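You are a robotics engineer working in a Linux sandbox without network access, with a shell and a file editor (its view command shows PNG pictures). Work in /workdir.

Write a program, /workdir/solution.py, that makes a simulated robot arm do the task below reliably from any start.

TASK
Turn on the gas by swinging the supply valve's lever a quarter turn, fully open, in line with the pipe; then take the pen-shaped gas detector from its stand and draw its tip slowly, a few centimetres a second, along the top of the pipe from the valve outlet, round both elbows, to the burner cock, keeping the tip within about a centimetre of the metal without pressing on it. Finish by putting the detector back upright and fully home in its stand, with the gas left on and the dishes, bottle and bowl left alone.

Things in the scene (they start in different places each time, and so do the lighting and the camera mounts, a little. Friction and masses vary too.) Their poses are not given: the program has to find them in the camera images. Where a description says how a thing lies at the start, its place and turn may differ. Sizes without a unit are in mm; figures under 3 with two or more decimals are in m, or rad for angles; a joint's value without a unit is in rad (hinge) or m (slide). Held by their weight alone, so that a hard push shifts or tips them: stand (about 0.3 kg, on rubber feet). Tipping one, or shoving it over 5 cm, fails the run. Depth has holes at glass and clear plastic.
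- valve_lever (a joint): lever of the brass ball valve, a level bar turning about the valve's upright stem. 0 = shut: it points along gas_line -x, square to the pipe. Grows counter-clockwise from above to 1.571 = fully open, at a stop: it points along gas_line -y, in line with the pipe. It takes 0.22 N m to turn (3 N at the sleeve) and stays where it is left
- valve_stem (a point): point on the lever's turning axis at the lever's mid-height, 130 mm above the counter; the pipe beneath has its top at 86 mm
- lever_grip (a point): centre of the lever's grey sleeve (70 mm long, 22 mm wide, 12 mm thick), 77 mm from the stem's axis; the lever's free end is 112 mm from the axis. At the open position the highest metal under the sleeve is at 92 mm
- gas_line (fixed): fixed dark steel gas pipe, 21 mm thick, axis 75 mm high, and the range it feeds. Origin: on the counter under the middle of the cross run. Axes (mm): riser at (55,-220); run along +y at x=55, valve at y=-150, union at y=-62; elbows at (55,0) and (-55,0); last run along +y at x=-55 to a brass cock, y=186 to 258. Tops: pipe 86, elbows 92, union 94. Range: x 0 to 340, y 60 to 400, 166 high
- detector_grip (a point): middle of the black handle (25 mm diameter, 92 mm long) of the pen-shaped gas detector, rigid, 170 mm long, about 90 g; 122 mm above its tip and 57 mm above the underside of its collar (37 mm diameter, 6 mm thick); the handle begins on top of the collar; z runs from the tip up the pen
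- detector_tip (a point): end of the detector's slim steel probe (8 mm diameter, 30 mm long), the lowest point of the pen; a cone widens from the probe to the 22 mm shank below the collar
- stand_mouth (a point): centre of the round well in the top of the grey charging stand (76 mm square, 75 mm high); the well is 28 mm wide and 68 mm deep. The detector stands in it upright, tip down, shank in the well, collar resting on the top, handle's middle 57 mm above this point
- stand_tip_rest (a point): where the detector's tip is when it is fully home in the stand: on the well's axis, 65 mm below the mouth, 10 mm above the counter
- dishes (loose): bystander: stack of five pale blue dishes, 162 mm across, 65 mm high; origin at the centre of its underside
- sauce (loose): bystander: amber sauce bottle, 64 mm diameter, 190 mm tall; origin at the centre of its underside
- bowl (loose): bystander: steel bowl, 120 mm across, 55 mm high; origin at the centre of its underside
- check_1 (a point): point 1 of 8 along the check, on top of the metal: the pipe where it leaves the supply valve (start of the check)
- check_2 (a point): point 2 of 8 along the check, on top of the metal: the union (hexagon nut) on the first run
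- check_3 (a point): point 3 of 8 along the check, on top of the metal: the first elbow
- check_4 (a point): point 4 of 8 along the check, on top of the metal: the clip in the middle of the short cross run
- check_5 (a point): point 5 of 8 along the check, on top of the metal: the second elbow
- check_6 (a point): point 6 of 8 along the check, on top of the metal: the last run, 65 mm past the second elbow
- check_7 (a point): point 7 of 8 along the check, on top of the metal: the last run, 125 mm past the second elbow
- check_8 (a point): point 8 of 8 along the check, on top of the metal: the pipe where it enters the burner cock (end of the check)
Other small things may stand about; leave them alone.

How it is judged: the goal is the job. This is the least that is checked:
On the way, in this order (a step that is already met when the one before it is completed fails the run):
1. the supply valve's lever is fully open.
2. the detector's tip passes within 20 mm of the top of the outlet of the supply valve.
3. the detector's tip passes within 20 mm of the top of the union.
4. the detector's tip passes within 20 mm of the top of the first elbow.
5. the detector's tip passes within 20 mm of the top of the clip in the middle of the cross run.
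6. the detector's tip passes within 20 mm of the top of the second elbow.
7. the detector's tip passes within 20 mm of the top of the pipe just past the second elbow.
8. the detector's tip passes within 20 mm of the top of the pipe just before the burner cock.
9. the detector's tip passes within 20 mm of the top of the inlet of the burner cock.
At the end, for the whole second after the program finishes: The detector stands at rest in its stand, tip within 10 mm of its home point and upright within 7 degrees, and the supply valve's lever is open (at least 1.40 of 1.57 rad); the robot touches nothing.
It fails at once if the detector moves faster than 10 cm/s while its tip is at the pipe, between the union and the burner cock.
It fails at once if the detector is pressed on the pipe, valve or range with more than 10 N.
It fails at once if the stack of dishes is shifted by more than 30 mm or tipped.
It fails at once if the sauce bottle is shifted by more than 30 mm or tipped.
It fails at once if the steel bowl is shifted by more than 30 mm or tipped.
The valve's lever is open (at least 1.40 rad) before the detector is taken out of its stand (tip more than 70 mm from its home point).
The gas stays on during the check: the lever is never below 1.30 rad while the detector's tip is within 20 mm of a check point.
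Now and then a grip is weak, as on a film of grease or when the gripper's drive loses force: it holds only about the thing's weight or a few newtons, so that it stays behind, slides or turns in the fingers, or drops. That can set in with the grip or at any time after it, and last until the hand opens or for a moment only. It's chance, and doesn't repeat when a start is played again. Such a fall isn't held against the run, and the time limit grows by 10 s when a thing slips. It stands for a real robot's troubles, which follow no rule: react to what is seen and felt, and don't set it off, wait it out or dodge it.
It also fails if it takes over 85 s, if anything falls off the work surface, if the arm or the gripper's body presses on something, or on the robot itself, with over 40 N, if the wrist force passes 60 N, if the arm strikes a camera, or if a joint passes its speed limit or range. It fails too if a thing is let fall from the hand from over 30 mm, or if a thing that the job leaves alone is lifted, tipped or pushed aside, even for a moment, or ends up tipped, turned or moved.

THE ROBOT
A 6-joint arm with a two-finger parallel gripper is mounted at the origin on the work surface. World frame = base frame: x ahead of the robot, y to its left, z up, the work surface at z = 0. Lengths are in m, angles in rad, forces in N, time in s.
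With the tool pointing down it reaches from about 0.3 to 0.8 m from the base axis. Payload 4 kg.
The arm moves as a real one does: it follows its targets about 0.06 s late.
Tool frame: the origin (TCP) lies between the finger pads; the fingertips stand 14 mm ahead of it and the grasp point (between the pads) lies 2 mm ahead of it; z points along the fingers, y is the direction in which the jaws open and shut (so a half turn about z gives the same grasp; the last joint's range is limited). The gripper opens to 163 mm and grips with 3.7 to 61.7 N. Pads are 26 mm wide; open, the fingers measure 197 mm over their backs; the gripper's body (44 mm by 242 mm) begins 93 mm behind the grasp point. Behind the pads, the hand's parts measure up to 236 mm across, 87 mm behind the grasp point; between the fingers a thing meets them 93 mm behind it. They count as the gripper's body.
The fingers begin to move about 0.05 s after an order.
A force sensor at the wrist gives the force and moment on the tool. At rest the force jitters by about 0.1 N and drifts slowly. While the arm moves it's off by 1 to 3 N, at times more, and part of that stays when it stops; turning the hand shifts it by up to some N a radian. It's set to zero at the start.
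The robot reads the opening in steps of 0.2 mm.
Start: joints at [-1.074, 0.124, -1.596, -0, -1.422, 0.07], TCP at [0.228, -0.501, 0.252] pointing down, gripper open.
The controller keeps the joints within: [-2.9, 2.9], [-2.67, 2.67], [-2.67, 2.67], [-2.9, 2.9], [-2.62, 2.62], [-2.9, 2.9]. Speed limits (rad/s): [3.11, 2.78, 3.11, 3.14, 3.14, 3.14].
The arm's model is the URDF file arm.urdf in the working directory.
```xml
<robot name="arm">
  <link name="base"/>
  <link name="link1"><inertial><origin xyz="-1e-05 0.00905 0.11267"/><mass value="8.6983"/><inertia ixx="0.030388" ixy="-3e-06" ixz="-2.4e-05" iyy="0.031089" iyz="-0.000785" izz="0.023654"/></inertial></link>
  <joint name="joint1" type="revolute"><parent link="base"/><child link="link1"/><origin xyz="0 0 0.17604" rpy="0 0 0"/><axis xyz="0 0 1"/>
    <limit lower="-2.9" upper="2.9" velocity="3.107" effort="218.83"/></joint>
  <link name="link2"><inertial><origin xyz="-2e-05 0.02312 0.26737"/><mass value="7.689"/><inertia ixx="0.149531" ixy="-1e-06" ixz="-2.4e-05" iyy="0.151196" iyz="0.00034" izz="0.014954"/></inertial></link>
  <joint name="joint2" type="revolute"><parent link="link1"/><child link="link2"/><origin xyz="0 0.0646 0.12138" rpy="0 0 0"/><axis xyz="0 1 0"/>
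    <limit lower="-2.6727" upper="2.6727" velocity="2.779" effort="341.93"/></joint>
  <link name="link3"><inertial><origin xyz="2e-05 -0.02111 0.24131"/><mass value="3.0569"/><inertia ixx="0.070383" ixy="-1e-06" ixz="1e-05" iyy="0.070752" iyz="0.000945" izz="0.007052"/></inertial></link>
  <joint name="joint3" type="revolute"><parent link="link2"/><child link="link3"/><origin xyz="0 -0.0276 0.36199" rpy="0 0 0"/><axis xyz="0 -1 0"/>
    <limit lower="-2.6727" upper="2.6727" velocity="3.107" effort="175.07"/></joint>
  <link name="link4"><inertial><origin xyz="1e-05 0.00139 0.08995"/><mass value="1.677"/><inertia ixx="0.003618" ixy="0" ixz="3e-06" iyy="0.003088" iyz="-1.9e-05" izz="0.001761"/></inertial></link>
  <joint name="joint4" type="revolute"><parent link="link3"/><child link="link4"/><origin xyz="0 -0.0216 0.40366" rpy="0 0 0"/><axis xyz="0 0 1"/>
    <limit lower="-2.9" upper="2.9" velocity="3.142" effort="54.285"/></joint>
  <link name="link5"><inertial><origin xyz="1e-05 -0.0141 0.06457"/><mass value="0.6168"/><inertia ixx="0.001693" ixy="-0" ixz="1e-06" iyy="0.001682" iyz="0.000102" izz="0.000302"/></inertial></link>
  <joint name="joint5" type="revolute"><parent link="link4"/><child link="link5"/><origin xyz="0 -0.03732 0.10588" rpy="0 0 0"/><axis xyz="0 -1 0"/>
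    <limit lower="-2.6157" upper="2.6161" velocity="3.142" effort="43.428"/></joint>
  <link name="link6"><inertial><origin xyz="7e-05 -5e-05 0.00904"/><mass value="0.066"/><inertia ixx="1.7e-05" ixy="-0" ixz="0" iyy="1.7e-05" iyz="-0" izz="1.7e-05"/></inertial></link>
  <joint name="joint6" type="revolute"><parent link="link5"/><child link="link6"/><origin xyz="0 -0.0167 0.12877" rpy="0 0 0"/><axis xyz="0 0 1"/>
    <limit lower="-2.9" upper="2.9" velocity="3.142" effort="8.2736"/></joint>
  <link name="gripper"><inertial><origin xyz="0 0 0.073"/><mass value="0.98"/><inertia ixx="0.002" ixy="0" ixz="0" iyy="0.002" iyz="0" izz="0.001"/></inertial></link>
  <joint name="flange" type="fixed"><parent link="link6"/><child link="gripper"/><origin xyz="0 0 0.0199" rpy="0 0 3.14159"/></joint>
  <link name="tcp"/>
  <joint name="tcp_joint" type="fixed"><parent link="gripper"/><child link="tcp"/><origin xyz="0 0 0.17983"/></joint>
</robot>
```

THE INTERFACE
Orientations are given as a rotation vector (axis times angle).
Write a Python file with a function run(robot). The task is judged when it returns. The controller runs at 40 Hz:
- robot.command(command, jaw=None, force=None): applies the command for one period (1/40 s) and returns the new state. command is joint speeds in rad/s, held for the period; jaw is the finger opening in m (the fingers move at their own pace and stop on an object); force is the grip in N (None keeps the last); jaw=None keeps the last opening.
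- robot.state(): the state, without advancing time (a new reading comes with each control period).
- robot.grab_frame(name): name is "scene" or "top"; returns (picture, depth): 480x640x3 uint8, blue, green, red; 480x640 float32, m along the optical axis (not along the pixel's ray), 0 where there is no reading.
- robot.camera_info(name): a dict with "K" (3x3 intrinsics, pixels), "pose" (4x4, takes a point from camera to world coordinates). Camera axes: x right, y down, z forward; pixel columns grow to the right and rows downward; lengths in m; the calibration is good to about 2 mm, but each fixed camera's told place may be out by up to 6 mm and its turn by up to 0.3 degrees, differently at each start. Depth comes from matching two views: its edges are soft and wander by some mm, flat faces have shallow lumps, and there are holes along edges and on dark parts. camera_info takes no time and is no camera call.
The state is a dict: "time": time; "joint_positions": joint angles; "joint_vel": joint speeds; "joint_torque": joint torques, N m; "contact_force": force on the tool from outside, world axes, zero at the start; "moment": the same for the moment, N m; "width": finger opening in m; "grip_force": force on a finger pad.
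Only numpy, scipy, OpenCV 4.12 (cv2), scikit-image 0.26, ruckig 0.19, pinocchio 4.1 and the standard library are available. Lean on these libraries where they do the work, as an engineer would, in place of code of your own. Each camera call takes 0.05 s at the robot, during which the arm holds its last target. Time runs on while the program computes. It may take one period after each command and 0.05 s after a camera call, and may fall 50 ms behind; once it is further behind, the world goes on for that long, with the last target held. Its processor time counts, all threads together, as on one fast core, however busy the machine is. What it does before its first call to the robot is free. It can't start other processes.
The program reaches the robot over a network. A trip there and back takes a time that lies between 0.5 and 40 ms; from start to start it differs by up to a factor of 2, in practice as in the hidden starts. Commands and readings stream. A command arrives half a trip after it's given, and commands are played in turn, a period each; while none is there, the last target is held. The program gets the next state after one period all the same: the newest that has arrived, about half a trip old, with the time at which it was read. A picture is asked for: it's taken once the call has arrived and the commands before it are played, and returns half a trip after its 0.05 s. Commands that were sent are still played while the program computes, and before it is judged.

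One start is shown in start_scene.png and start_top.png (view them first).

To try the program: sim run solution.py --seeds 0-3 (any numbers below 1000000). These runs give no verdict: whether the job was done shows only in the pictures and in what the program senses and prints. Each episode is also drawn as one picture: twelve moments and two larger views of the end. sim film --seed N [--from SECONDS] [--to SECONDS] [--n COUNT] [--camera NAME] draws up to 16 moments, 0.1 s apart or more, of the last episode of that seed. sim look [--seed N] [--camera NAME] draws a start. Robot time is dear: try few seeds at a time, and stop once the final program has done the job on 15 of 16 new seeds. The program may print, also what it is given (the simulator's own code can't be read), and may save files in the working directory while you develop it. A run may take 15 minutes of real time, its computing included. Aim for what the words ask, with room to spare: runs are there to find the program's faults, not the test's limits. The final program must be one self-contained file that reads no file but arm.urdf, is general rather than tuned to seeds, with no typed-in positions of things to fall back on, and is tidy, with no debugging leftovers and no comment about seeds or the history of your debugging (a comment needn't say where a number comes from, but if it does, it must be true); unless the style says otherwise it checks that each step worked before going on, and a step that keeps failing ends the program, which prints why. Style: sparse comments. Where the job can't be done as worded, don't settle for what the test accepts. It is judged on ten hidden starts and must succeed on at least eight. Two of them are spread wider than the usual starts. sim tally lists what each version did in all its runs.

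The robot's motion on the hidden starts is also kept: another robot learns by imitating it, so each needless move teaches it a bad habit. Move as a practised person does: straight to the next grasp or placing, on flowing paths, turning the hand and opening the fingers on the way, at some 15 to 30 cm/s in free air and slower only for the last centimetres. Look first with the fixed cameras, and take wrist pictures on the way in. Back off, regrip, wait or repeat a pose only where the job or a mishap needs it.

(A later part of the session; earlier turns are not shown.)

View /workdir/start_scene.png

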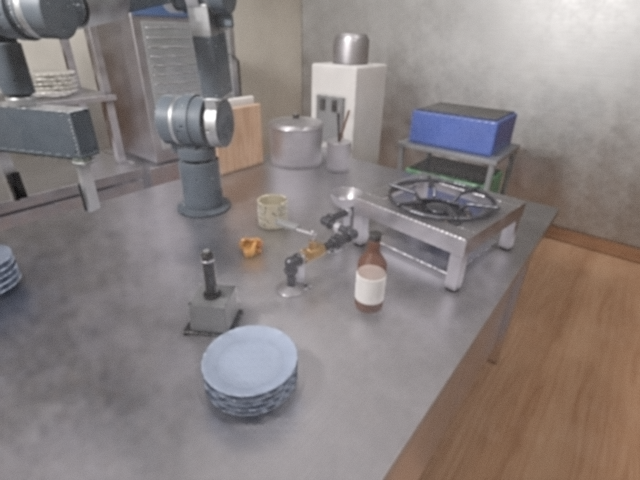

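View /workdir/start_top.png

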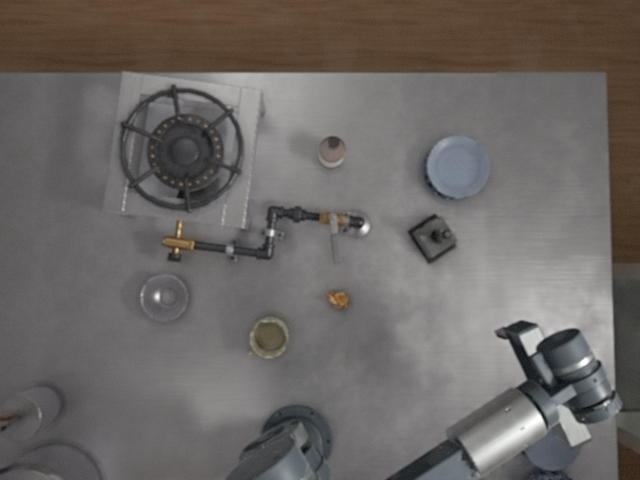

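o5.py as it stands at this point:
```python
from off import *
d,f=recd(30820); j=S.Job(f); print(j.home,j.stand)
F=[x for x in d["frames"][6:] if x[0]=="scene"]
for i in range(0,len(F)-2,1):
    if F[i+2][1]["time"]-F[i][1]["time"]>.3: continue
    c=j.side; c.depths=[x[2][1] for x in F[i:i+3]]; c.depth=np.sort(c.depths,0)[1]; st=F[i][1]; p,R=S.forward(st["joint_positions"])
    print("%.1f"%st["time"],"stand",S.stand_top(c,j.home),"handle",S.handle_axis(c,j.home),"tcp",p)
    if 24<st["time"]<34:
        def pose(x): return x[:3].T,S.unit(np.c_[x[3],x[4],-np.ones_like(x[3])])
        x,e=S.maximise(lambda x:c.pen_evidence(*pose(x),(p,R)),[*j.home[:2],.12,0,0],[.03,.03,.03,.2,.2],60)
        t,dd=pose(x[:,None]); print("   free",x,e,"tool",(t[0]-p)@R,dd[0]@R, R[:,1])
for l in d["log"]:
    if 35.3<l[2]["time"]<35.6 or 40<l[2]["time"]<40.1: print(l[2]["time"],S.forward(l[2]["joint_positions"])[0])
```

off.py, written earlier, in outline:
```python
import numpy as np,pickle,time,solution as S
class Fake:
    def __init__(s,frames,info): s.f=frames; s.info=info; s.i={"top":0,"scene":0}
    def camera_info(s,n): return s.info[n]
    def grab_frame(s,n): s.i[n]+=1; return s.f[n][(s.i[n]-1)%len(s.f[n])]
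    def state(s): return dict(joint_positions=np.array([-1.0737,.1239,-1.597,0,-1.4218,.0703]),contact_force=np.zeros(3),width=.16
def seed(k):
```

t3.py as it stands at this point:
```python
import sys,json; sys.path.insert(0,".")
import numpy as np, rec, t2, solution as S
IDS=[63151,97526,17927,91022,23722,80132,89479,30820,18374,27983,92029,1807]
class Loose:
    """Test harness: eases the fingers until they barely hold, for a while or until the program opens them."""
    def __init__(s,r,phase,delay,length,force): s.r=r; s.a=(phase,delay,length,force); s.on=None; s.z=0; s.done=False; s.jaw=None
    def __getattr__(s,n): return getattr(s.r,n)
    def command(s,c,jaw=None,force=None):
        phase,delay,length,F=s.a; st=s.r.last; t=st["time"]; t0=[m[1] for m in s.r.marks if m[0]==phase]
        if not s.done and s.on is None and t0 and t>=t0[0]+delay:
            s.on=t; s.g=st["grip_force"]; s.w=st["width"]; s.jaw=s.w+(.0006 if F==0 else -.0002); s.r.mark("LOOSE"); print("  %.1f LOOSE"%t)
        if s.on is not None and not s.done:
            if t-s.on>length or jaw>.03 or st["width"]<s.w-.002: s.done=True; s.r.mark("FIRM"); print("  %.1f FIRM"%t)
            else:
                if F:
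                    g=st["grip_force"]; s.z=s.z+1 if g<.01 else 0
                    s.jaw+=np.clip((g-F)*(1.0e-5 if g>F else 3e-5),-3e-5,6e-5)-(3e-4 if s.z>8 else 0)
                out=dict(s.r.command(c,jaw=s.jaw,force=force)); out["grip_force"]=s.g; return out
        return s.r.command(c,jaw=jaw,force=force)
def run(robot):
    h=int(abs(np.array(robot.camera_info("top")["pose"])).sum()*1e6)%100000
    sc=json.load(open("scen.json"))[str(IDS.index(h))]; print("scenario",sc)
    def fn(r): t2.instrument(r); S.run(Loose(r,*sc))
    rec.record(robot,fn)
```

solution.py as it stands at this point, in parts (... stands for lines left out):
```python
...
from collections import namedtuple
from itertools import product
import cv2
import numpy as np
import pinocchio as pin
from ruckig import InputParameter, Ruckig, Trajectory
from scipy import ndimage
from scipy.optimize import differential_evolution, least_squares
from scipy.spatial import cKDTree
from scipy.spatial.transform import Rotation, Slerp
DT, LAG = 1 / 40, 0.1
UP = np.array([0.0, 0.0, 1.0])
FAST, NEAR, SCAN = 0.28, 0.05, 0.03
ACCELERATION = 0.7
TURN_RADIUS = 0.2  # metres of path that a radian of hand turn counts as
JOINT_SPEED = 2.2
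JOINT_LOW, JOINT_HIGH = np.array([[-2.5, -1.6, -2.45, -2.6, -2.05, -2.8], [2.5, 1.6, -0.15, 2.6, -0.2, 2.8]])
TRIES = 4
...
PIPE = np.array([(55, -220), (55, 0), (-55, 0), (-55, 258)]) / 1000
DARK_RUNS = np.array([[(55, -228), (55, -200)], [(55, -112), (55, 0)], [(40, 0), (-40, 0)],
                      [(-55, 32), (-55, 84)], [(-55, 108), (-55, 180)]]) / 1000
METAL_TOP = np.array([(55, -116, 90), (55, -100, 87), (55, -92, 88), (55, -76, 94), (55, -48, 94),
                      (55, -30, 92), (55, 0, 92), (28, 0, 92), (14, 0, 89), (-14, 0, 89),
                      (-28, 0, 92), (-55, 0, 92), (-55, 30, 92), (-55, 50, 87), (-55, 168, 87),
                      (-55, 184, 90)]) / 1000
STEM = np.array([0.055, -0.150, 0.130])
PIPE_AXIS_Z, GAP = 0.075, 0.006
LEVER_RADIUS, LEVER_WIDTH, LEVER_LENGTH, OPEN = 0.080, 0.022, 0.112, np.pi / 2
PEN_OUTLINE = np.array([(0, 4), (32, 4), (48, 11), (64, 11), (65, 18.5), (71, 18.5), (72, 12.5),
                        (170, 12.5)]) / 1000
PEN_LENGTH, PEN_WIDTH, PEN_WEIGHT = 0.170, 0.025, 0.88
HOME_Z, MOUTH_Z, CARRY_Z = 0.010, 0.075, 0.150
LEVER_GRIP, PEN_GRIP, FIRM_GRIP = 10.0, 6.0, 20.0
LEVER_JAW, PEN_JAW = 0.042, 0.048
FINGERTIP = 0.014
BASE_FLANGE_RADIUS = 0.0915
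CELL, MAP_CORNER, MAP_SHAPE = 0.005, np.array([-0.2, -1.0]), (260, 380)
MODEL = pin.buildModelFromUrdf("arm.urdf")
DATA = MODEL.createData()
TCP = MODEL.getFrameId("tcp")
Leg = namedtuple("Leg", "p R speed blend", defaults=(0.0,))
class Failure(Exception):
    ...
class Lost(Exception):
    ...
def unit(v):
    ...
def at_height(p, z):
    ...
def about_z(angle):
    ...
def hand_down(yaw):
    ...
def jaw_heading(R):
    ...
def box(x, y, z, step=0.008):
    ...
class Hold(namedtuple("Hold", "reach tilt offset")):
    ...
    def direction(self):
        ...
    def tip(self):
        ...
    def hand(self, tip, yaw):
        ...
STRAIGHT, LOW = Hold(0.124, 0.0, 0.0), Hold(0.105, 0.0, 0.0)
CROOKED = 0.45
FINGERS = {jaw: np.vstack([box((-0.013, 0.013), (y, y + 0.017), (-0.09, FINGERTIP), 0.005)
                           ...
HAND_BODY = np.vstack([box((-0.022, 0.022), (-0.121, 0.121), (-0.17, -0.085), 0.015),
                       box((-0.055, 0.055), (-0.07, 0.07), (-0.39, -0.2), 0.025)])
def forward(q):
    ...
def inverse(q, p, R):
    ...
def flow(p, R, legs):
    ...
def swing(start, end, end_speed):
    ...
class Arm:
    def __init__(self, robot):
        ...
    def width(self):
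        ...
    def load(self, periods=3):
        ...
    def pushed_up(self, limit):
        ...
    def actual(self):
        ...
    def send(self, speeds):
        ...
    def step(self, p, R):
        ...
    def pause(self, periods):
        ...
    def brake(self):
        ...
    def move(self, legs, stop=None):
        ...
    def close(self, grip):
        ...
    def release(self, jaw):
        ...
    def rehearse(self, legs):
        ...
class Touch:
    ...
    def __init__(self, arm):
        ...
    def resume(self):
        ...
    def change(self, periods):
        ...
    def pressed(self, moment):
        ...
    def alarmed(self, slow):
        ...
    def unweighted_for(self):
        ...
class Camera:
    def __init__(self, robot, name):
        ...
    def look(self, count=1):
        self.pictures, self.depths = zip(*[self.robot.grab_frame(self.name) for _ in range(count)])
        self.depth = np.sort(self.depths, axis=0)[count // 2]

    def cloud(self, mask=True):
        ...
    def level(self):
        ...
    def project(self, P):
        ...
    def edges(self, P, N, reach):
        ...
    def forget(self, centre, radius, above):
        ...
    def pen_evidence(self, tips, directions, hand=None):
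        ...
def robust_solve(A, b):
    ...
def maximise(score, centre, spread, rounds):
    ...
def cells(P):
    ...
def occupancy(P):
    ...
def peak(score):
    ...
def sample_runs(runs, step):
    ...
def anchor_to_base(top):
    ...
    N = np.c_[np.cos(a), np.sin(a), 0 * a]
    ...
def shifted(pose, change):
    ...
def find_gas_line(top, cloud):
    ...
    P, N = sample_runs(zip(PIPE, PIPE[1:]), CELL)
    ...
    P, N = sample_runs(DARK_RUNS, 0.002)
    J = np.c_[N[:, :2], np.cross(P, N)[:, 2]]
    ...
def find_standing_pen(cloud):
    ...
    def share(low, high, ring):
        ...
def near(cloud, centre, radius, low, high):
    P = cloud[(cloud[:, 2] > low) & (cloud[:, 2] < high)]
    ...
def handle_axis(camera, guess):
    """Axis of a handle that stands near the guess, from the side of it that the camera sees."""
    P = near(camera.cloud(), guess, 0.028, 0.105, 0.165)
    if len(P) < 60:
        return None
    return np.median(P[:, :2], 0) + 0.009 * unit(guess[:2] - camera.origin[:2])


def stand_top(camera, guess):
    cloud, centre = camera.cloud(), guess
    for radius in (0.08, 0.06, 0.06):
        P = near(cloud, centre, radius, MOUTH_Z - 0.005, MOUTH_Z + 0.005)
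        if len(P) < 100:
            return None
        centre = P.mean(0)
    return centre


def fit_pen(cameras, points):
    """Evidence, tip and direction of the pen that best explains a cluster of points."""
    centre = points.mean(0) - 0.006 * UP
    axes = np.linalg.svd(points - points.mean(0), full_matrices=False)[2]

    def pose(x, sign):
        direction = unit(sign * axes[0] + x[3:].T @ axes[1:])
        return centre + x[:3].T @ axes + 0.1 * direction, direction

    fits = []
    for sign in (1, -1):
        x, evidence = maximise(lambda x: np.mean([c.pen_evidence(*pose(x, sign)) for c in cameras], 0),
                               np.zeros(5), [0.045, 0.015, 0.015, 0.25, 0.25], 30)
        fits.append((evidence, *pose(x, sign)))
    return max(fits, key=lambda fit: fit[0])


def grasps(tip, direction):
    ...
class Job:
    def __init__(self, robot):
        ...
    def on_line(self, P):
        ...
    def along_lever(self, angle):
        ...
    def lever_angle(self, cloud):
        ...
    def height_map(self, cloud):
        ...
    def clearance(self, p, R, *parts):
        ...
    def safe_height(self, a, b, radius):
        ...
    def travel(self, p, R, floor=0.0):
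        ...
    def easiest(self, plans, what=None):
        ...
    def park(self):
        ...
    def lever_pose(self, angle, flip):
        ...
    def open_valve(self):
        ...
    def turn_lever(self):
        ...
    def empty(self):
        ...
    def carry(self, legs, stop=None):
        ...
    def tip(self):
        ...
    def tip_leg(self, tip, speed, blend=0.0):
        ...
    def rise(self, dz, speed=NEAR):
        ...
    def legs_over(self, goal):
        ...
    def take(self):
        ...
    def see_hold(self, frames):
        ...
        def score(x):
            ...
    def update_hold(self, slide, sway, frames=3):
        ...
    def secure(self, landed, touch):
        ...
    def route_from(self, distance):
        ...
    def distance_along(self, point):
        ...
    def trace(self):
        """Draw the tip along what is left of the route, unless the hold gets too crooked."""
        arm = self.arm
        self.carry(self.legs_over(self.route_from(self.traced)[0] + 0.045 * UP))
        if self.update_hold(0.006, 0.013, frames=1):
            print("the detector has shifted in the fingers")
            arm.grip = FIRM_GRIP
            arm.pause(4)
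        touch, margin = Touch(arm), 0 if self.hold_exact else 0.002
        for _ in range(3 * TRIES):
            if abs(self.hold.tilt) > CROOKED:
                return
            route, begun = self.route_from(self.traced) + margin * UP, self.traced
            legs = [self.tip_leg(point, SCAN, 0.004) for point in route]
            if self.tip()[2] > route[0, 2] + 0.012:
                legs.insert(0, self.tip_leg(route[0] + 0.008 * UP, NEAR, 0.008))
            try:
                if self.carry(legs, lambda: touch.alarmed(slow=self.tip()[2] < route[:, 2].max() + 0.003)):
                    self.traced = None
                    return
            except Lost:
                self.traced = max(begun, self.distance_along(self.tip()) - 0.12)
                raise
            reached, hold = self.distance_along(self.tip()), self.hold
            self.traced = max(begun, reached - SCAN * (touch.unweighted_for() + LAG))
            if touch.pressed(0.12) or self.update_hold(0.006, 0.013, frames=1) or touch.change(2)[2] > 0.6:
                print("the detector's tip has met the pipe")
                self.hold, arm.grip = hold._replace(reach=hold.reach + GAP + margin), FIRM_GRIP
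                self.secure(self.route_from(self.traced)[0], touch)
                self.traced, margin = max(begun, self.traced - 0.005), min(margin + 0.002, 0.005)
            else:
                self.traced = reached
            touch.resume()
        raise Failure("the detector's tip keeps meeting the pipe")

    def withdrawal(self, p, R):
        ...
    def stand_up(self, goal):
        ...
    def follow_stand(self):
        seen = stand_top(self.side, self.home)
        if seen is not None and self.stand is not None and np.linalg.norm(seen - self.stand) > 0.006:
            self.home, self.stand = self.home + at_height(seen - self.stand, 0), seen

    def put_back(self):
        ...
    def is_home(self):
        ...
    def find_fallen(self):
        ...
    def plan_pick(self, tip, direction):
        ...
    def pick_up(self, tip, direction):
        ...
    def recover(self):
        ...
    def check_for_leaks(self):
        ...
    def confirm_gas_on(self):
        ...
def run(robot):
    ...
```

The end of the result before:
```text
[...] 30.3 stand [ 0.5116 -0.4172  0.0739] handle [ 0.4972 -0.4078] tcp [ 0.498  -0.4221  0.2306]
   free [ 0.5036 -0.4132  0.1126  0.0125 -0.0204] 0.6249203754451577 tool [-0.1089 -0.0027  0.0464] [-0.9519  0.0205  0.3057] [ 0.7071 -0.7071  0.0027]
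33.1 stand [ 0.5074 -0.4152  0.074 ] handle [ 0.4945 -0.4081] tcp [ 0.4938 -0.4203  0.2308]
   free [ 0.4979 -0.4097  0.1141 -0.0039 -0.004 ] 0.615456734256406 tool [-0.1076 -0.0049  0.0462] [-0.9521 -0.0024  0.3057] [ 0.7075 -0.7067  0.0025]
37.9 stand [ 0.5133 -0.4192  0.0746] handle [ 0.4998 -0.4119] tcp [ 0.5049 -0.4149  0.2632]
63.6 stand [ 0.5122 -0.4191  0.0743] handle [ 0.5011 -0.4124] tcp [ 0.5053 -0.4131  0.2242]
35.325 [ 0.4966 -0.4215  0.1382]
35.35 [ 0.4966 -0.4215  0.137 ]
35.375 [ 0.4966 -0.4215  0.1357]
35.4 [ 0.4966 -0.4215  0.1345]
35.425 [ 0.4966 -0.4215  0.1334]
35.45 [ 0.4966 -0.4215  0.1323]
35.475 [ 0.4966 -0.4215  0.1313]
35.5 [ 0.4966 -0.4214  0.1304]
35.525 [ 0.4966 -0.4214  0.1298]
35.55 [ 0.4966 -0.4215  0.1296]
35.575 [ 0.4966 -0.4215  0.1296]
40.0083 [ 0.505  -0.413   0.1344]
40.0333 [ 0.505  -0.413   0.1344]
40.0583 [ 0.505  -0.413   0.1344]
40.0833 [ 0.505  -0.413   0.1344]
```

```bash
cd /workdir; python - <<'E'
s=open("solution.py").read()
i=s.index("def stand_top"); j=s.index("def fit_pen")
s=s[:i]+'''def stand_top(camera, guess):
    """Centre of the outline of the stand's top."""
    P = near(camera.cloud(), guess, 0.1, MOUTH_Z - 0.005, MOUTH_Z + 0.005)
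    labels = ndimage.label(cv2.dilate(occupancy(P), np.ones((2, 2))))[0][cells(P)]
    if len(P) < 200:
        return None
    centre, size, _ = cv2.minAreaRect(P[labels == np.bincount(labels).argmax(), :2].astype(np.float32) * 1000)
    return at_height(centre, 0) / 1000 if 65 < min(size) and max(size) < 92 else None


'''+s[j:]
s=s.replace("self.home + at_height(seen - self.stand, 0), seen","self.home + seen - self.stand, seen")
open("solution.py","w").write(s)
E
python o5.py | grep -v free | head -12; python - <<'E'
from off import *
for k in range(12):
    j=S.Job(seed(k)); print(k, None if j.stand is None else (j.stand-j.home)[:2]*1e3)
for h in (17927,91022,27983,80132):
    d,f=recd(h); j=S.Job(f); o=[]
    for n,st,(p,z) in d["frames"][6:]:
        if n=="scene":
            j.side.depth=z; t=S.stand_top(j.side,j.home); o.append(np.nan if t is None else np.linalg.norm(t-j.stand)*1e3)
    print(h,np.round(o,1))
E
```

```text
[ 0.5129 -0.4182  0.01  ] [ 0.5133 -0.4171  0.    ]
11.6 stand [ 0.5114 -0.4171  0.    ] handle None tcp [ 0.5192 -0.0756  0.2876]
15.3 stand [ 0.5125 -0.4168  0.    ] handle None tcp [ 0.2269 -0.5005  0.2527]
15.4 stand [ 0.5117 -0.4171  0.    ] handle None tcp [ 0.227  -0.5007  0.2529]
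15.5 stand [ 0.5132 -0.4172  0.    ] handle None tcp [ 0.2271 -0.5008  0.253 ]
15.7 stand [ 0.5122 -0.4169  0.    ] handle None tcp [ 0.2271 -0.5008  0.2527]
25.1 stand [ 0.513  -0.4165  0.    ] handle None tcp [ 0.5004 -0.4202  0.2409]
27.4 stand [ 0.5106 -0.4176  0.    ] handle [ 0.4966 -0.4091] tcp [ 0.4986 -0.4217  0.2302]
30.3 stand [ 0.5052 -0.4136  0.    ] handle [ 0.4972 -0.4078] tcp [ 0.498  -0.4221  0.2306]
33.1 stand [ 0.5014 -0.412   0.    ] handle [ 0.4945 -0.4081] tcp [ 0.4938 -0.4203  0.2308]
37.9 stand [ 0.5023 -0.4118  0.    ] handle [ 0.4998 -0.4119] tcp [ 0.5049 -0.4149  0.2632]
63.6 stand [ 0.5018 -0.4115  0.    ] handle [ 0.5011 -0.4124] tcp [ 0.5053 -0.4131  0.2242]
0 [-2.0667  1.2668]
1 [-0.698   2.1717]
2 [3.4987 0.7801]
3 [-1.5361  0.5817]
4 [-2.1373  2.8046]
5 [0.3836 1.5412]
6 [-2.3568  2.2022]
7 [0.0278 1.0032]
8 [-1.9546  3.2426]
9 [-1.7727  1.0778]
10 [-2.4559  1.4629]
11 [-2.9847  1.1831]
17927 [5.9 4.1 2.7 2.8 4.1 3.2 4.2 4.5 3.5 2.8 2.5 2.4 1.2 4.7 2.8 3.  3.1]
91022 [1.6 1.9 0.9 1.4 1.2 1.1 1.8 1.4 0.6 1.1 1.9 1.7 1.1 0.9 1.1 2.1 1.2 0.6]
27983 [0.7 0.8 0.3 1.1 1.3 1.4 1.4 0.4 1.  1.2 1.1 1.5 3.3 0.6 0.9 1.4 0.9]
80132 [1.5 1.5 5.1 1.4 1.3]
```

```bash
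cd /workdir; python - <<'E'
s=open("solution.py").read()
def rep(a,b):
    global s
    assert s.count(a)==1,(s.count(a),a); s=s.replace(a,b)
rep("        self.depth = np.sort(self.depths, axis=0)[count // 2]\n","""        ranked = np.sort(self.depths, axis=0)
        self.depth = np.where(ranked[count // 2] > 0, ranked[count // 2], ranked[-1])
""")
rep("reached, hold = self.distance_along(self.tip()), self.hold","reached = self.distance_along(self.tip())")
rep("if touch.pressed(0.12) or self.update_hold(0.006, 0.013, frames=1) or touch.change(2)[2] > 0.6:","if touch.pressed(0.12) or self.see_hold(1).reach > self.hold.reach + 0.004 or touch.change(2)[2] > 0.6:")
rep("self.hold, arm.grip = hold._replace(reach=hold.reach + GAP + margin), FIRM_GRIP","self.hold, arm.grip = self.hold._replace(reach=self.hold.reach + GAP + margin), FIRM_GRIP")
open("solution.py","w").write(s)
E
OMP_NUM_THREADS=1 python off.py | head -12; python - <<'E'
import pickle,numpy as np,glob
for f in glob.glob("data/r*.pkl"):
    try: d=pickle.load(open(f,"rb"))
    except Exception: continue
    m=d["marks"]; t0=[t for n,t in m if n in("see_hold","scan")]; t1=[t for n,t in m if n in("put_back","end")]
    if any(n=="LOOSE" for n,t in m) and "89479" not in f or not t1: continue
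    X=np.array([np.r_[l[2]["contact_force"],l[2]["moment"]] for l in d["log"] if t0[0]<l[2]["time"]<t1[0]])
    o=[max(X[k-n:k,2].mean()-X[max(0,k-120):k-20,2].mean() for k in range(60,len(X))) for n in (6,10,16,24)]
    print(f,np.round(o,2),max(np.linalg.norm(X[k-2:k,3:5].mean(0)-X[max(0,k-120):k-20,3:5].mean(0)) for k in range(60,len(X))).round(3))
E
awk 'length>120{print FILENAME": "FNR}' solution.py; wc -l solution.py; sed -n '/^# -* the job/,$p' solution.py
```

```text
0 [0.5124 0.0325 0.    ] -0.246 0.217 [ 0.425  -0.3178  0.01  ] [-6.8609 -0.2332 -0.1165] [-4.0284  2.5362 -2.7141] 0.5
1 [0.5796 0.1518 0.    ] 0.1013 0.1 [ 0.5854 -0.3475  0.01  ] [ 3.4052 -1.9549  1.6828] [-0.1588  4.741   3.7499] 0.5
2 [0.6237 0.0514 0.    ] -0.2141 0.157 [ 0.4277 -0.3092  0.01  ] [-1.9031  2.1069  4.1382] [2.1925 2.3023 3.4563] 0.5
3 [0.5687 0.1116 0.    ] -0.0362 0.061 [ 0.5232 -0.4127  0.01  ] [-1.769   1.493   1.4178] [ 1.9545 -1.0488  1.1246] 0.5
4 [ 0.5652 -0.0349  0.    ] -0.2289 0.182 [ 0.3984 -0.352   0.01  ] [ 0.6812 -3.6217  1.9522] [-0.7503  0.6449 -2.5501] 0.46
5 [0.6383 0.0241 0.    ] -0.1466 0.026 [ 0.4483 -0.4595  0.01  ] [-1.8592 -1.0307  7.6425] [-7.9955  2.8156 -2.2285] 0.47
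6 [0.5403 0.0286 0.    ] -0.1116 0.284 [ 0.4469 -0.3817  0.01  ] [ 4.0272 -1.5628 -1.8892] [ 1.7866  2.8006 -0.3784] 0.47
7 [0.4824 0.0494 0.    ] -0.1654 0.095 [ 0.5128 -0.4183  0.01  ] [ 1.6695  3.0672 -0.949 ] [-4.7258  2.0628  0.2125] 0.51
8 [0.593  0.1745 0.    ] 0.0366 0.198 [ 0.3982 -0.4749  0.01  ] [-1.6897  1.3213 -3.7795] [-10.2423  -1.1086  -0.0349] 0.52
9 [0.5633 0.0828 0.    ] 0.0358 0.214 [ 0.4174 -0.3806  0.01  ] [-5.5012 -2.3286  2.3116] [ 0.3533  2.8299 -1.1432] 0.52
10 [ 0.5091 -0.0258  0.    ] -0.1995 0.129 [ 0.3816 -0.2757  0.01  ] [-4.542   4.0801 -6.1821] [-0.0164 -4.2158  0.8913] 0.5
11 [0.6263 0.0189 0.    ] -0.2393 0.041 [ 0.5096 -0.4654  0.01  ] [ 3.9886  0.7602 -2.948 ] [0.2229 7.4975 1.8584] 0.53
data/r97526.pkl [0.53 0.45 0.36 0.32] 0.044
data/r89479.pkl [0.57 0.49 0.41 0.3 ] 0.036
data/r63151.pkl [0.75 0.53 0.45 0.28] 0.043
data/r23722.pkl [0.5  0.4  0.3  0.28] 0.037
data/r80132.pkl [0.84 0.74 0.67 0.55] 0.062
solution.py: 759
solution.py: 870
951 solution.py
# ---------------------------------------------------------------- the job

class Job:
    def __init__(self, robot):
        self.top, self.side = Camera(robot, "top"), Camera(robot, "scene")
        anchor_to_base(self.top)
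        cloud = self.top.cloud()
        self.origin, self.yaw = find_gas_line(self.top, cloud)
        self.stem = self.on_line(STEM)
        self.home = find_standing_pen(cloud)
        axis = handle_axis(self.side, self.home)
        if axis is not None:
            self.side.origin[:2] += self.home[:2] - axis
        self.stand = stand_top(self.side, self.home)
        self.lever = self.lever_angle(cloud)
        if self.lever is None:
            raise Failure("the valve's lever is not in the top view")
        for camera in (self.top, self.side):
            camera.forget(self.home, 0.03, MOUTH_Z + 0.015)
            camera.forget(self.stem, LEVER_LENGTH + 0.008, 0.118)
        self.heights = self.height_map(cloud)
        self.arm = Arm(robot)
        self.parking = self.arm.p, self.arm.R
        self.hold, self.hold_exact, self.heading = STRAIGHT, True, None
        self.route = self.on_line(METAL_TOP + GAP * UP)
        self.traced = 0.0  # metres of the route that are done; None once it all is

    def on_line(self, P):
        return P @ about_z(self.yaw).T + self.origin

    def along_lever(self, angle):
        return -about_z(self.yaw + angle)[:, 0]

    def lever_angle(self, cloud):
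        P = near(cloud, self.stem, LEVER_LENGTH, 0.122, 0.146) - self.stem
        P = P[np.hypot(P[:, 0], P[:, 1]) > 0.05]
        angles = np.arctan2(P @ self.along_lever(OPEN), P @ self.along_lever(0))
        angles = angles[(angles > -0.3) & (angles < OPEN + 0.3)]
        return angles[abs(angles - np.median(angles)) < 0.3].mean() if len(angles) > 25 else None

    def height_map(self, cloud):
        """Heights of what the hand must avoid once the lever is open and the pen is out."""
        sleeve = (cloud - self.stem) @ about_z(self.yaw + self.lever)
        lever = (abs(sleeve[:, 0] + 0.075) < 0.053) & (abs(sleeve[:, 1]) < 0.025)
        P = cloud[~lever & (cloud[:, 2] > 0.014) & (cloud[:, 2] < 0.21)]
        pen = np.hypot(*(P - self.home)[:, :2].T) < 0.04
        P[pen, 2] = np.minimum(P[pen, 2], MOUTH_Z)
        P = np.vstack([P, self.on_line(STEM + box((-0.011, 0.011), (-LEVER_LENGTH, 0.011), (0.006, 0.01), 0.003))])
        heights = np.zeros(MAP_SHAPE, np.float32)
        np.maximum.at(heights, cells(P), P[:, 2])
        heights = cv2.medianBlur(heights, 3)
        heights[heights < 0.6 * cv2.dilate(heights, np.ones((3, 3)))] = 0
        # Of the glass bottle only the cap gives depth, so whatever is that tall is widened.
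        tall = np.where(heights > 0.18, heights, 0)
        return np.maximum(heights, cv2.dilate(tall, cv2.getStructuringElement(cv2.MORPH_ELLIPSE, (9, 9))))

    def clearance(self, p, R, *parts):
        P = p + np.vstack(parts) @ R.T
        return (P[:, 2] - self.heights[cells(P)]).min()

    def safe_height(self, a, b, radius):
        a = np.linspace(a, b, 80)
        ring = box((-radius, radius), (-radius, radius), (0, 0), CELL)
        return self.heights[cells(a[:, None] + ring[np.linalg.norm(ring, axis=1) <= radius])].max() + 0.025

    def travel(self, p, R, floor=0.0):
        """Legs that take the empty hand up, across and down to p."""
        arm = self.arm
        z = max(floor, self.safe_height(arm.p, p, 0.05) + FINGERTIP)
        legs = [Leg(at_height(arm.p, z), arm.R, FAST, 0.05)] if arm.p[2] < z - 0.01 else []
        if p[2] > z - 0.01:
            return legs + [Leg(p, R, FAST)]
        return legs + [Leg(at_height(p, z), R, FAST, 0.04), Leg(p + 0.012 * UP, R, FAST), Leg(p, R, NEAR)]

    def easiest(self, plans, what=None):
        """The plan that the arm can follow with the least joint travel and the hand clear."""
        usable = []
        for legs in plans:
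            track = self.arm.rehearse(legs)
            if track is not None and all(self.clearance(*forward(q), HAND_BODY) > 0.008 for q in track[2::2]):
                usable.append((abs(np.diff(track, axis=0)).sum(), legs))
        if what and not usable:
            raise Failure(f"the arm cannot reach {what}")
        return min(usable, key=lambda pair: pair[0], default=(0, None))[1]

    def park(self):
        """Take the open hand out of the cameras' way and look."""
        self.arm.jaw = PEN_JAW
        self.arm.move(self.easiest([self.travel(self.parking[0], about_z(turn) @ self.parking[1], 0.26)
                                    for turn in (0, np.pi)], "a place out of the cameras' way"))
        self.top.look(3)
        self.side.look(3)

    # ------------------------------------------------------------ valve

    def lever_pose(self, angle, flip):
        return self.stem + LEVER_RADIUS * self.along_lever(angle), hand_down(self.yaw + angle + flip)

    def open_valve(self):
        arm = self.arm
        for _ in range(TRIES):
            arm.jaw = LEVER_JAW
            plans = [self.travel(*self.lever_pose(self.lever, flip), 0.225) for flip in (OPEN, -OPEN)]
            legs = self.easiest([legs + [Leg(*self.lever_pose(OPEN, flip), FAST)]
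                                 for legs, flip in zip(plans, (OPEN, -OPEN))], "the lever")[:-1]
            if arm.move(legs, arm.pushed_up(8)) and self.turn_lever():
                return
            self.park()
            angle = self.lever_angle(self.top.cloud())
            self.lever = self.lever if angle is None else angle
        raise Failure("the lever does not reach its open stop")

    def turn_lever(self):
        """Grip the sleeve and swing it until the stop is felt, yielding radially and vertically."""
        arm = self.arm
        flip = jaw_heading(arm.R) - self.yaw - self.lever
        give = np.zeros(3)
        for _ in range(TRIES):
            unloaded = arm.load()
            if abs(arm.close(LEVER_GRIP) - LEVER_WIDTH) > 0.006:
                break
            creep, slow_from = 0.25, max(OPEN - 0.03, self.lever + 0.02)
            for angle in swing(self.lever, slow_from, creep) + list(np.arange(slow_from, OPEN + 0.2, creep * DT)):
                load, out = arm.load(2) - unloaded, self.along_lever(angle)
                give += 0.0004 * DT * ((load[:3] @ out) * out + 0.5 * load[2] * UP)
                p, R = self.lever_pose(angle, flip)
                arm.step(p + give, R)
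                resistance = -(load[5] + LEVER_RADIUS * np.cross(out, load[:3])[2])
                if resistance > (0.7 if angle > OPEN - 0.08 else 2.0) or abs(arm.width - LEVER_WIDTH) > 0.007:
                    break
            arm.brake()
            lag = (arm.width - LEVER_WIDTH) / 2 / LEVER_RADIUS
            arm.release(max(LEVER_JAW, arm.width + 0.014))
            if abs(lag) < 0.03:
                return resistance > 0.7 and angle > OPEN - 0.08
            if lag < 0:
                break
            print("the lever stayed behind in the fingers; gripping it again")
            self.lever = min(angle - lag, OPEN)
            p, R = self.lever_pose(self.lever, flip)
            arm.move([Leg(p + give, R, NEAR)])
        arm.release(LEVER_JAW)
        return False

    # ------------------------------------------------------------ detector

    def empty(self):
        return self.arm.width < PEN_WIDTH / 2

    def carry(self, legs, stop=None):
        done = self.arm.move(legs, lambda: self.empty() or (stop and stop()))
        if self.empty():
            raise Lost
        return done

    def tip(self):
        return self.arm.p + self.arm.R @ self.hold.tip

    def tip_leg(self, tip, speed, blend=0.0):
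        return Leg(*self.hold.hand(tip, self.heading), speed, blend)

    def rise(self, dz, speed=NEAR):
        return Leg(self.arm.p + dz * UP, self.arm.R, speed)

    def legs_over(self, goal):
        """Legs that bring the pen upright to the goal from above, slowly while it is still low."""
        arm, tip = self.arm, self.tip()
        z = max(CARRY_Z, goal[2] + 0.02, self.safe_height(tip, goal, 0.035))
        legs = []
        if tip[2] < z - 0.005:
            slowly = 0.006 if np.linalg.norm(tip - self.home) < 0.02 else max(0.13 - tip[2], 0.001)
            legs = [self.rise(min(slowly, z - tip[2] - 0.002)),
                    Leg(arm.p + (z - tip[2]) * UP, arm.R, FAST, min(0.06, z - max(0.1, tip[2] + slowly)))]
        return legs + [self.tip_leg(at_height(goal, z), FAST, 0.06), self.tip_leg(goal, FAST)]

    def take(self):
        arm = self.arm
        for _ in range(TRIES):
            arm.jaw = PEN_JAW
            plans = [self.travel(*STRAIGHT.hand(self.home, self.yaw + flip), 0.23) for flip in (0, np.pi)]
            reached = arm.move(self.easiest(plans, "the detector"), arm.pushed_up(8))
            if reached and abs(arm.close(PEN_GRIP) - PEN_WIDTH) < 0.004:
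                self.hold = STRAIGHT._replace(reach=arm.actual()[0][2] - HOME_Z)
                self.heading, self.hold_exact = jaw_heading(arm.R), True
                return
            arm.release(PEN_JAW)
            self.park()
            self.home = find_standing_pen(self.top.cloud())
        raise Failure("the fingers do not close on the detector's handle")

    def see_hold(self, frames):
        """The hold as the scene camera sees it, or the known one where the pen is hidden."""
        self.arm.pause(3)
        if self.empty():
            raise Lost
        self.side.look(frames)
        p, R = hand = self.arm.actual()

        def score(x):
            hold = Hold(*x)
            return self.side.pen_evidence(p + hold.tip @ R.T, hold.direction @ R.T, hand)

        best, evidence = maximise(score, [0.135, self.hold.tilt, self.hold.offset], [0.045, 0.5, 0.01], 10 + 8 * frames)
        return Hold(*best) if evidence > 0.12 else self.hold

    def update_hold(self, slide, sway, frames=3):
        """Take over what is seen of a slide or a sway beyond these sizes; True if there is one."""
        seen, old = self.see_hold(frames), self.hold
        change = seen.tip - old.tip
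        slid, swayed = change @ old.direction, np.linalg.norm(np.cross(change, old.direction))
        if -2 * slide <= slid <= slide and swayed <= sway:
            return False
        if frames == 1:
            return self.update_hold(slide, sway)
        self.hold, self.hold_exact = seen if swayed > sway else old._replace(reach=old.reach + slid), False
        return True

    def secure(self, landed, touch):
        """Lift a pen that has slid onto the pipe; while it stays behind, grip it anew where it stands."""
        arm, lift = self.arm, 0.02
        goal, reach = arm.p + at_height(landed - self.tip(), lift), self.hold.reach
        for _ in range(TRIES):
            self.carry([Leg(goal, arm.R, NEAR)])
            self.update_hold(0, 0.013)
            arm.pause(4)
            if (self.hold.reach - reach) / lift + touch.change(4)[2] / PEN_WEIGHT < 0.85:
                return
            print("the detector stays behind; gripping it anew")
            arm.grip = PEN_GRIP
            if self.carry([Leg(*LOW.hand(self.tip(), self.heading), NEAR)], arm.pushed_up(3)):
                arm.pause(3)
                self.hold, arm.jaw, arm.grip = LOW, PEN_WIDTH + 0.009, FIRM_GRIP
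                arm.pause(3)
                arm.close(FIRM_GRIP)
            goal, reach = arm.p + lift * UP, self.hold.reach
        raise Failure("the detector keeps slipping")

    def route_from(self, distance):
        run = np.r_[0, np.cumsum(np.linalg.norm(np.diff(self.route, axis=0), axis=1))]
        return np.vstack([[np.interp(distance, run, column) for column in self.route.T], self.route[run > distance + 1e-4]])

    def distance_along(self, point):
        return min(np.arange(0, 0.45, 0.002), key=lambda s: np.linalg.norm((self.route_from(s)[0] - point)[:2]))

    def trace(self):
        """Draw the tip along what is left of the route, unless the hold gets too crooked."""
        arm = self.arm
        self.carry(self.legs_over(self.route_from(self.traced)[0] + 0.045 * UP))
        if self.update_hold(0.006, 0.013, frames=1):
            print("the detector has shifted in the fingers")
            arm.grip = FIRM_GRIP
            arm.pause(4)
        touch, margin = Touch(arm), 0 if self.hold_exact else 0.002
        for _ in range(3 * TRIES):
            if abs(self.hold.tilt) > CROOKED:
                return
            route, begun = self.route_from(self.traced) + margin * UP, self.traced
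            legs = [self.tip_leg(point, SCAN, 0.004) for point in route]
            if self.tip()[2] > route[0, 2] + 0.012:
                legs.insert(0, self.tip_leg(route[0] + 0.008 * UP, NEAR, 0.008))
            try:
                if self.carry(legs, lambda: touch.alarmed(slow=self.tip()[2] < route[:, 2].max() + 0.003)):
                    self.traced = None
                    return
            except Lost:
                self.traced = max(begun, self.distance_along(self.tip()) - 0.12)
                raise
            reached = self.distance_along(self.tip())
            self.traced = max(begun, reached - SCAN * (touch.unweighted_for() + LAG))
            if touch.pressed(0.12) or self.see_hold(1).reach > self.hold.reach + 0.004 or touch.change(2)[2] > 0.6:
                print("the detector's tip has met the pipe")
                self.hold, arm.grip = self.hold._replace(reach=self.hold.reach + GAP + margin), FIRM_GRIP
                self.secure(self.route_from(self.traced)[0], touch)
                self.traced, margin = max(begun, self.traced - 0.005), min(margin + 0.002, 0.005)
            else:
                self.traced = reached
            touch.resume()
        raise Failure("the detector's tip keeps meeting the pipe")

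    def withdrawal(self, p, R):
        """Legs that take the open hand off the standing pen and leave it pointing down."""
        if R[2, 2] < -np.cos(CROOKED):
            return [Leg(p - 0.09 * R[:, 2], R, FAST)]
        back = p - 0.06 * R[:, 2]
        return [Leg(back, R, FAST, 0.03), Leg(at_height(back, 0.26), R, FAST, 0.05),
                Leg(at_height(self.home, 0.26), hand_down(jaw_heading(R)), FAST)]

    def stand_up(self, goal):
        """Carry a pen that lies across the fingers to the goal, turning it upright on the way."""
        arm, plans = self.arm, []
        for heading in np.radians(np.arange(0, 360, 15)):
            p, R = self.hold.hand(self.home, heading)
            if self.clearance(p, R, HAND_BODY) > 0.015 and np.hypot(*(p - 0.3 * R[:, 2])[:2]) > 0.3:
                z = self.safe_height(arm.p, p, 0.13) + self.hold.reach
                plans.append([Leg(at_height(arm.p, max(arm.p[2] + 0.01, z - 0.05)), arm.R, FAST, 0.08),
                              Leg(at_height(p, z), R, FAST, 0.05), Leg(*self.hold.hand(goal, heading), FAST),
                              Leg(p, R, FAST)] + self.withdrawal(p, R))
        self.carry(self.easiest(plans, "the stand with the detector upright")[:3])
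        self.heading = jaw_heading(arm.R)
        self.update_hold(0, 0)

    def follow_stand(self):
        seen = stand_top(self.side, self.home)
        if seen is not None and self.stand is not None and np.linalg.norm(seen - self.stand) > 0.006:
            self.home, self.stand = self.home + seen - self.stand, seen

    def put_back(self):
        arm, approach = self.arm, []
        above = at_height(self.home, MOUTH_Z + 0.04)
        if abs(self.hold.tilt) > CROOKED:
            self.stand_up(above)
        elif self.hold_exact:
            approach = self.legs_over(at_height(self.home, MOUTH_Z + 0.015))
        else:
            self.carry(self.legs_over(above))
            self.update_hold(0, 0.004)
        for _ in range(TRIES):
            unloaded, pushed = arm.load(6), arm.pushed_up(3.5)
            speed, overshoot = (0.09, 0.001) if self.hold_exact else (NEAR, 0.008)
            legs = approach or [self.tip_leg(at_height(self.home, MOUTH_Z + 0.015), NEAR, 0.01)]
            legs += [self.tip_leg(self.home + 0.008 * UP, speed), self.tip_leg(self.home - overshoot * UP, SCAN)]
            self.carry(legs, lambda: self.tip()[2] < above[2] and pushed())
            push, approach, height = arm.load() - unloaded, [], self.tip()[2]
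            seated_early = height < MOUTH_Z - 0.018 and np.linalg.norm(push[:2]) < 0.25 * push[2]
            if height < HOME_Z + 0.012 or seated_early:
                arm.release(PEN_JAW)
                arm.move(self.withdrawal(arm.p, arm.R))
                return
            print("the detector has caught on the stand")
            self.carry([self.rise(max(0.01, above[2] - height), 0.1)])
            self.update_hold(0, 0.004)
            self.follow_stand()
            self.home[:2] += 0.003 * push[:2] / max(np.linalg.norm(push[:2]), 1.5)
        raise Failure("the detector does not go into its stand")

    def is_home(self):
        self.side.look(3)
        P = near(self.side.cloud(), self.home, 0.022, 0.1, 0.197)
        return len(P) > 60 and abs(np.percentile(P[:, 2], 97) - (HOME_Z + PEN_LENGTH - 0.003)) < 0.009

    def find_fallen(self):
        cameras = self.top, self.side
        P = np.vstack([c.cloud(c.depth < cv2.erode(c.background, np.ones((3, 3))) - 0.012) for c in cameras])
        lever = (np.hypot(*(P - self.stem)[:, :2].T) < LEVER_LENGTH + 0.015) & (P[:, 2] > 0.112)
        radius = np.hypot(P[:, 0], P[:, 1])
        P = P[~lever & (P[:, 2] > 0.012) & (P[:, 2] < 0.21) & (radius > 0.13) & (radius < 0.95)]
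        density = np.zeros(MAP_SHAPE, np.float32)
        np.add.at(density, cells(P), 1)
        labels = ndimage.label(cv2.dilate(cv2.blur(density, (3, 3)), np.ones((3, 3))) > 2.5)[0][cells(P)]
        sizes = np.bincount(labels, minlength=2)[1:]
        fits = [fit_pen(cameras, P[labels == i + 1]) for i in np.argsort(-sizes)[:2] if sizes[i] > max(60, sizes.max() / 3)]
        evidence, tip, direction = max(fits, key=lambda fit: fit[0], default=(0, None, None))
        return (tip, direction) if evidence > 0.15 else None

    def plan_pick(self, tip, direction):
        for (jaw, fingers), pair in product(FINGERS.items(), list(grasps(tip, direction))):
            _, p, R = pair[0]
            if all(self.clearance(p - back * R[:, 2], R, fingers) > 0.001
                   and self.clearance(p - back * R[:, 2], R, HAND_BODY) > 0.009 for back in (0, 0.02, 0.04)):
                plans = [self.travel(p - 0.04 * R[:, 2], R, 0.26)[:-2]
                         + [Leg(p - 0.04 * R[:, 2], R, FAST, 0.015), Leg(p, R, NEAR)] for _, p, R in pair]
                legs = self.easiest(plans)
                if legs:
                    return jaw, pair[0 if legs is plans[0] else 1][0], legs
        raise Failure("the fallen detector lies where the hand cannot grip it")

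    def pick_up(self, tip, direction):
        arm = self.arm
        arm.jaw, self.hold, legs = self.plan_pick(tip, direction)
        arm.move(legs, arm.pushed_up(8))
        if abs(arm.close(FIRM_GRIP) - PEN_WIDTH) > 0.006:
            arm.release(PEN_WIDTH + 0.016)
            raise Lost
        self.heading, self.hold_exact = jaw_heading(arm.R), False
        pen = np.linspace(tip, tip - PEN_LENGTH * direction, 30)
        if pen[:, 2].max() < 0.05:
            # Draw it out lengthwise from under whatever is above it.
            for shift in np.arange(0, 0.16, 0.01):
                out = 0.012 * UP - shift * at_height(direction, 0)
                if shift and self.clearance(arm.p + out, arm.R, FINGERS[0.036], HAND_BODY) < 0:
                    break
                if self.clearance(out, np.eye(3), pen) > 0:
                    if shift:
                        self.carry([Leg(arm.p + 0.012 * UP, arm.R, NEAR, 0.005), Leg(arm.p + out, arm.R, 0.1)])
                    break

    def recover(self):
        """Get a pen that has left the hand back into its stand."""
        self.park()
        self.follow_stand()
        if not self.is_home():
            pen = self.find_fallen()
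            if pen is None:
                raise Failure("the detector cannot be seen anywhere")
            self.pick_up(*pen)
            self.put_back()

    def check_for_leaks(self):
        arm, home = self.arm, True
        for _ in range(2 * TRIES):
            try:
                if not home:
                    self.recover()
                elif self.traced is None:
                    return
                else:
                    self.take()
                    self.trace()
                    self.put_back()
            except Lost:
                print("the detector is not in the hand")
                arm.jaw = PEN_JAW
                arm.move([self.rise(max(0.01, 0.23 - arm.p[2]), FAST)])
            home = self.is_home()
        raise Failure("the detector keeps getting lost")

    def confirm_gas_on(self):
        self.top.look()
        angle = self.lever_angle(np.vstack([self.top.cloud(), self.side.cloud()]))
        if angle is not None and angle < OPEN - 0.15:
            raise Failure("the lever is no longer fully open")


def run(robot):
    try:
        job = Job(robot)
        job.open_valve()
        job.check_for_leaks()
        job.confirm_gas_on()
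        print("done: gas on, pipe checked, detector home")
    except Failure as reason:
        print(f"stopped: {reason}")
```

```bash
cd /workdir; python - <<'E'
s=open("solution.py").read()
def rep(a,b):
    global s
    assert s.count(a)==1,(s.count(a),a); s=s.replace(a,b)
rep('''        best, evidence = maximise(score, [0.135, self.hold.tilt, self.hold.offset], [0.045, 0.5, 0.01], 10 + 8 * frames)
''','''        best, evidence = maximise(score, np.add(self.hold, [0.015, 0, 0]), [0.04, 0.5, 0.01], 10 + 8 * frames)
''')
rep('''        return np.vstack([[np.interp(distance, run, column) for column in self.route.T], self.route[run > distance + 1e-4]])
''','''        first = [np.interp(distance, run, column) for column in self.route.T]
        return np.vstack([first, self.route[run > distance + 1e-4]])
''')
rep('''        fits = [fit_pen(cameras, P[labels == i + 1]) for i in np.argsort(-sizes)[:2] if sizes[i] > max(60, sizes.max() / 3)]
''','''        fits = [fit_pen(cameras, P[labels == i + 1]) for i in np.argsort(-sizes)[:2]
                if sizes[i] > max(60, sizes.max() / 3)]
''')
open("solution.py","w").write(s)
s=open("t3.py").read()
s=s.replace('''        if not s.done and s.on is None''','''        if F<0:
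            if t0 and not s.done and jaw==0: s.on=t; force=3.7
            elif s.on: s.done=True
            return s.r.command(c,jaw=jaw,force=force)
        if not s.done and s.on is None''')
s=s.replace("    def fn(r): t2.instrument(r); S.run(Loose(r,*sc))","""    if len(sc)>4:
        old=S.Job.secure
        def secure(self,landed,touch):
            arm=self.arm; arm.grip=S.PEN_GRIP
            self.carry([S.Leg(arm.p+S.at_height(landed-self.tip(),0),arm.R,.05)]); arm.pause(3)
            arm.jaw,arm.grip=.034,20; arm.pause(3); print("quick regrip",arm.close(20),max(f[7] for f in arm.felt[-15:]))
            S.Job.secure=old; old(self,landed,touch)
        S.Job.secure=secure
    def fn(r): t2.instrument(r); S.run(Loose(r,*sc[:4]))""")
open("t3.py","w").write(s)
E
python - <<'E'
from off import *
for h in (17927,91022,80132,23722,30820,89479):
    try: d,f=recd(h)
    except Exception: continue
    j=S.Job(f); F=[x for x in d["frames"][6:] if x[0]=="scene"][-3:]; f.f["scene"]=[x[2] for x in F]; j.side.look(3)
    P=S.near(j.side.cloud(),j.home,.022,.1,.197); print(h,len(P),len(P) and np.percentile(P[:,2],[90,97,99]))
E
echo '{"10":["turn_lever",0,99,-1],"11":["trace",1.9,0.16,0],"0":["put_back",2.9,0.4,0],"1":["trace",14,0.13,0,"regrip"]}' > scen.json; for k in 10-11 0-1; do sim run t3.py --seeds $k | sed 's/np.float64//g' | cut -c1-170; done
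```

```text
17927 0 0
91022 408 [0.1747 0.1784 0.1801]
80132 437 [0.1733 0.1774 0.186 ]
23722 346 [0.1746 0.1794 0.1806]
30820 408 [0.1747 0.179  0.1798]
89479 417 [0.1762 0.1805 0.1822]
seed 10: ran (34.54 s, 0.67 s of it while the program computed)
  peaks (forces smoothed over 0.04 s; joint_speed as a share of its limit): {'wrist_N': 20.7, 'joint_speed': 0.43}
  printed:
    scenario ['turn_lever', 0, 99, -1]
      0.0 lever_angle 0.12932163375374536
    the lever stayed behind in the fingers; gripping it again
      8.3 turn_lever True
      12.6 see_hold Hold(reach=(0.1216559491575775), tilt=(0.08148273092153735), offset=(-0.0012404150527387814))
      32.8 is_home True
      32.8 lever_angle 1.6206095407578744
    done: gas on, pipe checked, detector home
    rec 92029 t 32.7667 [('lever_angle', 0.0), ('open_valve', 1.0333), ('turn_lever', 3.7083), ('take', 8.2833), ('trace', 10.5583), ('see_hold', 12.5333), ('put_back', 2
seed 11: ran (57.29 s, 1.58 s of it while the program computed)
  peaks (forces smoothed over 0.04 s; joint_speed as a share of its limit): {'wrist_N': 25.41, 'joint_speed': 0.43}
  printed:
    scenario ['trace', 1.9, 0.16, 0]
      0.0 lever_angle 0.040722654805187386
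      6.5 turn_lever True
      11.1 LOOSE
      11.3 FIRM
    the detector is not in the hand
      11.9 is_home False
      15.5 is_home False
      15.5 find_fallen (array([ 0.309, -0.034,  0.026]), array([-0.945,  0.309,  0.102]))
      24.8 see_hold Hold(reach=(0.11805963037974221), tilt=(-1.0081999782110462), offset=(0.0050274113934715235))
      29.5 is_home True
      34.3 see_hold Hold(reach=(0.12074088720364418), tilt=(0.05339339446665903), offset=(-0.0020859074857557725))
      55.3 is_home True
      55.3 lever_angle 1.5842052867117715
    done: gas on, pipe checked, detector home
    rec 1807 t 55.3083 [('lever_angle', 0.0), ('open_valve', 0.9333), ('turn_lever', 3.9333), ('take', 6.4583), ('trace', 9.1833), ('LOOSE', 11.0833), ('FIRM', 11.2583), 
seed 10 drawn, picture: /workdir/pics/film_27_10.png
seed 11 drawn, picture: /workdir/pics/film_27_11.png
2 run
seed 0: stopped at 29.38 s: the force at the wrist passed 60 N (29.38 s, 0.47 s of it while the program computed)
  peaks (forces smoothed over 0.04 s; joint_speed as a share of its limit): {'wrist_N': 61.37, 'joint_speed': 0.43}
  printed:
    scenario ['put_back', 2.9, 0.4, 0]
      0.0 lever_angle 0.2167549963746932
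      6.3 turn_lever True
      10.8 see_hold Hold(reach=(0.12684282085518245), tilt=(0.02681146906998122), offset=(0.0002961352474834622))
      28.7 LOOSE
      29.1 FIRM
    the detector is not in the hand
    stopped: the hand ran into something
    rec 63151 t 29.3583 [('lever_angle', 0.0), ('open_valve', 0.9833), ('turn_lever', 3.8083), ('take', 6.2833), ('trace', 8.5583), ('see_hold', 10.7083), ('put_back', 25
seed 1: ran (39.75 s, 0.77 s of it while the program computed)
  peaks (forces smoothed over 0.04 s; joint_speed as a share of its limit): {'wrist_N': 21.25, 'joint_speed': 0.42}
  printed:
    scenario ['trace', 14, 0.13, 0, 'regrip']
      0.0 lever_angle 0.09964744462458745
      7.0 turn_lever True
      12.5 see_hold Hold(reach=(0.12342048327558829), tilt=(0.08314465336366339), offset=(0.00045626937548918226))
      23.8 LOOSE
      23.9 FIRM
      24.0 see_hold Hold(reach=(0.12825942638954468), tilt=(0.09756050700416097), offset=(-0.0016260242224238654))
    the detector's tip has met the pipe
    quick regrip 0.02436 0.031088
      25.5 see_hold Hold(reach=(0.12894854651998533), tilt=(0.02763667176557838), offset=(0.0017148907745404896))
      34.1 see_hold Hold(reach=(0.13394316478920845), tilt=(0.015867937604905458), offset=(0.0003898367224442634))
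      37.9 is_home True
      37.9 lever_angle 1.5892494772268817
    done: gas on, pipe checked, detector home
    rec 97526 t 37.9 [('lever_angle', 0.0), ('open_valve', 1.0333), ('turn_lever', 4.4583), ('take', 6.9583), ('trace', 9.7333), ('see_hold', 12.3833), ('LOOSE', 23.75), 
seed 0 drawn, picture: /workdir/pics/film_29_0.png
seed 1 drawn, picture: /workdir/pics/film_29_1.png
2 run
```

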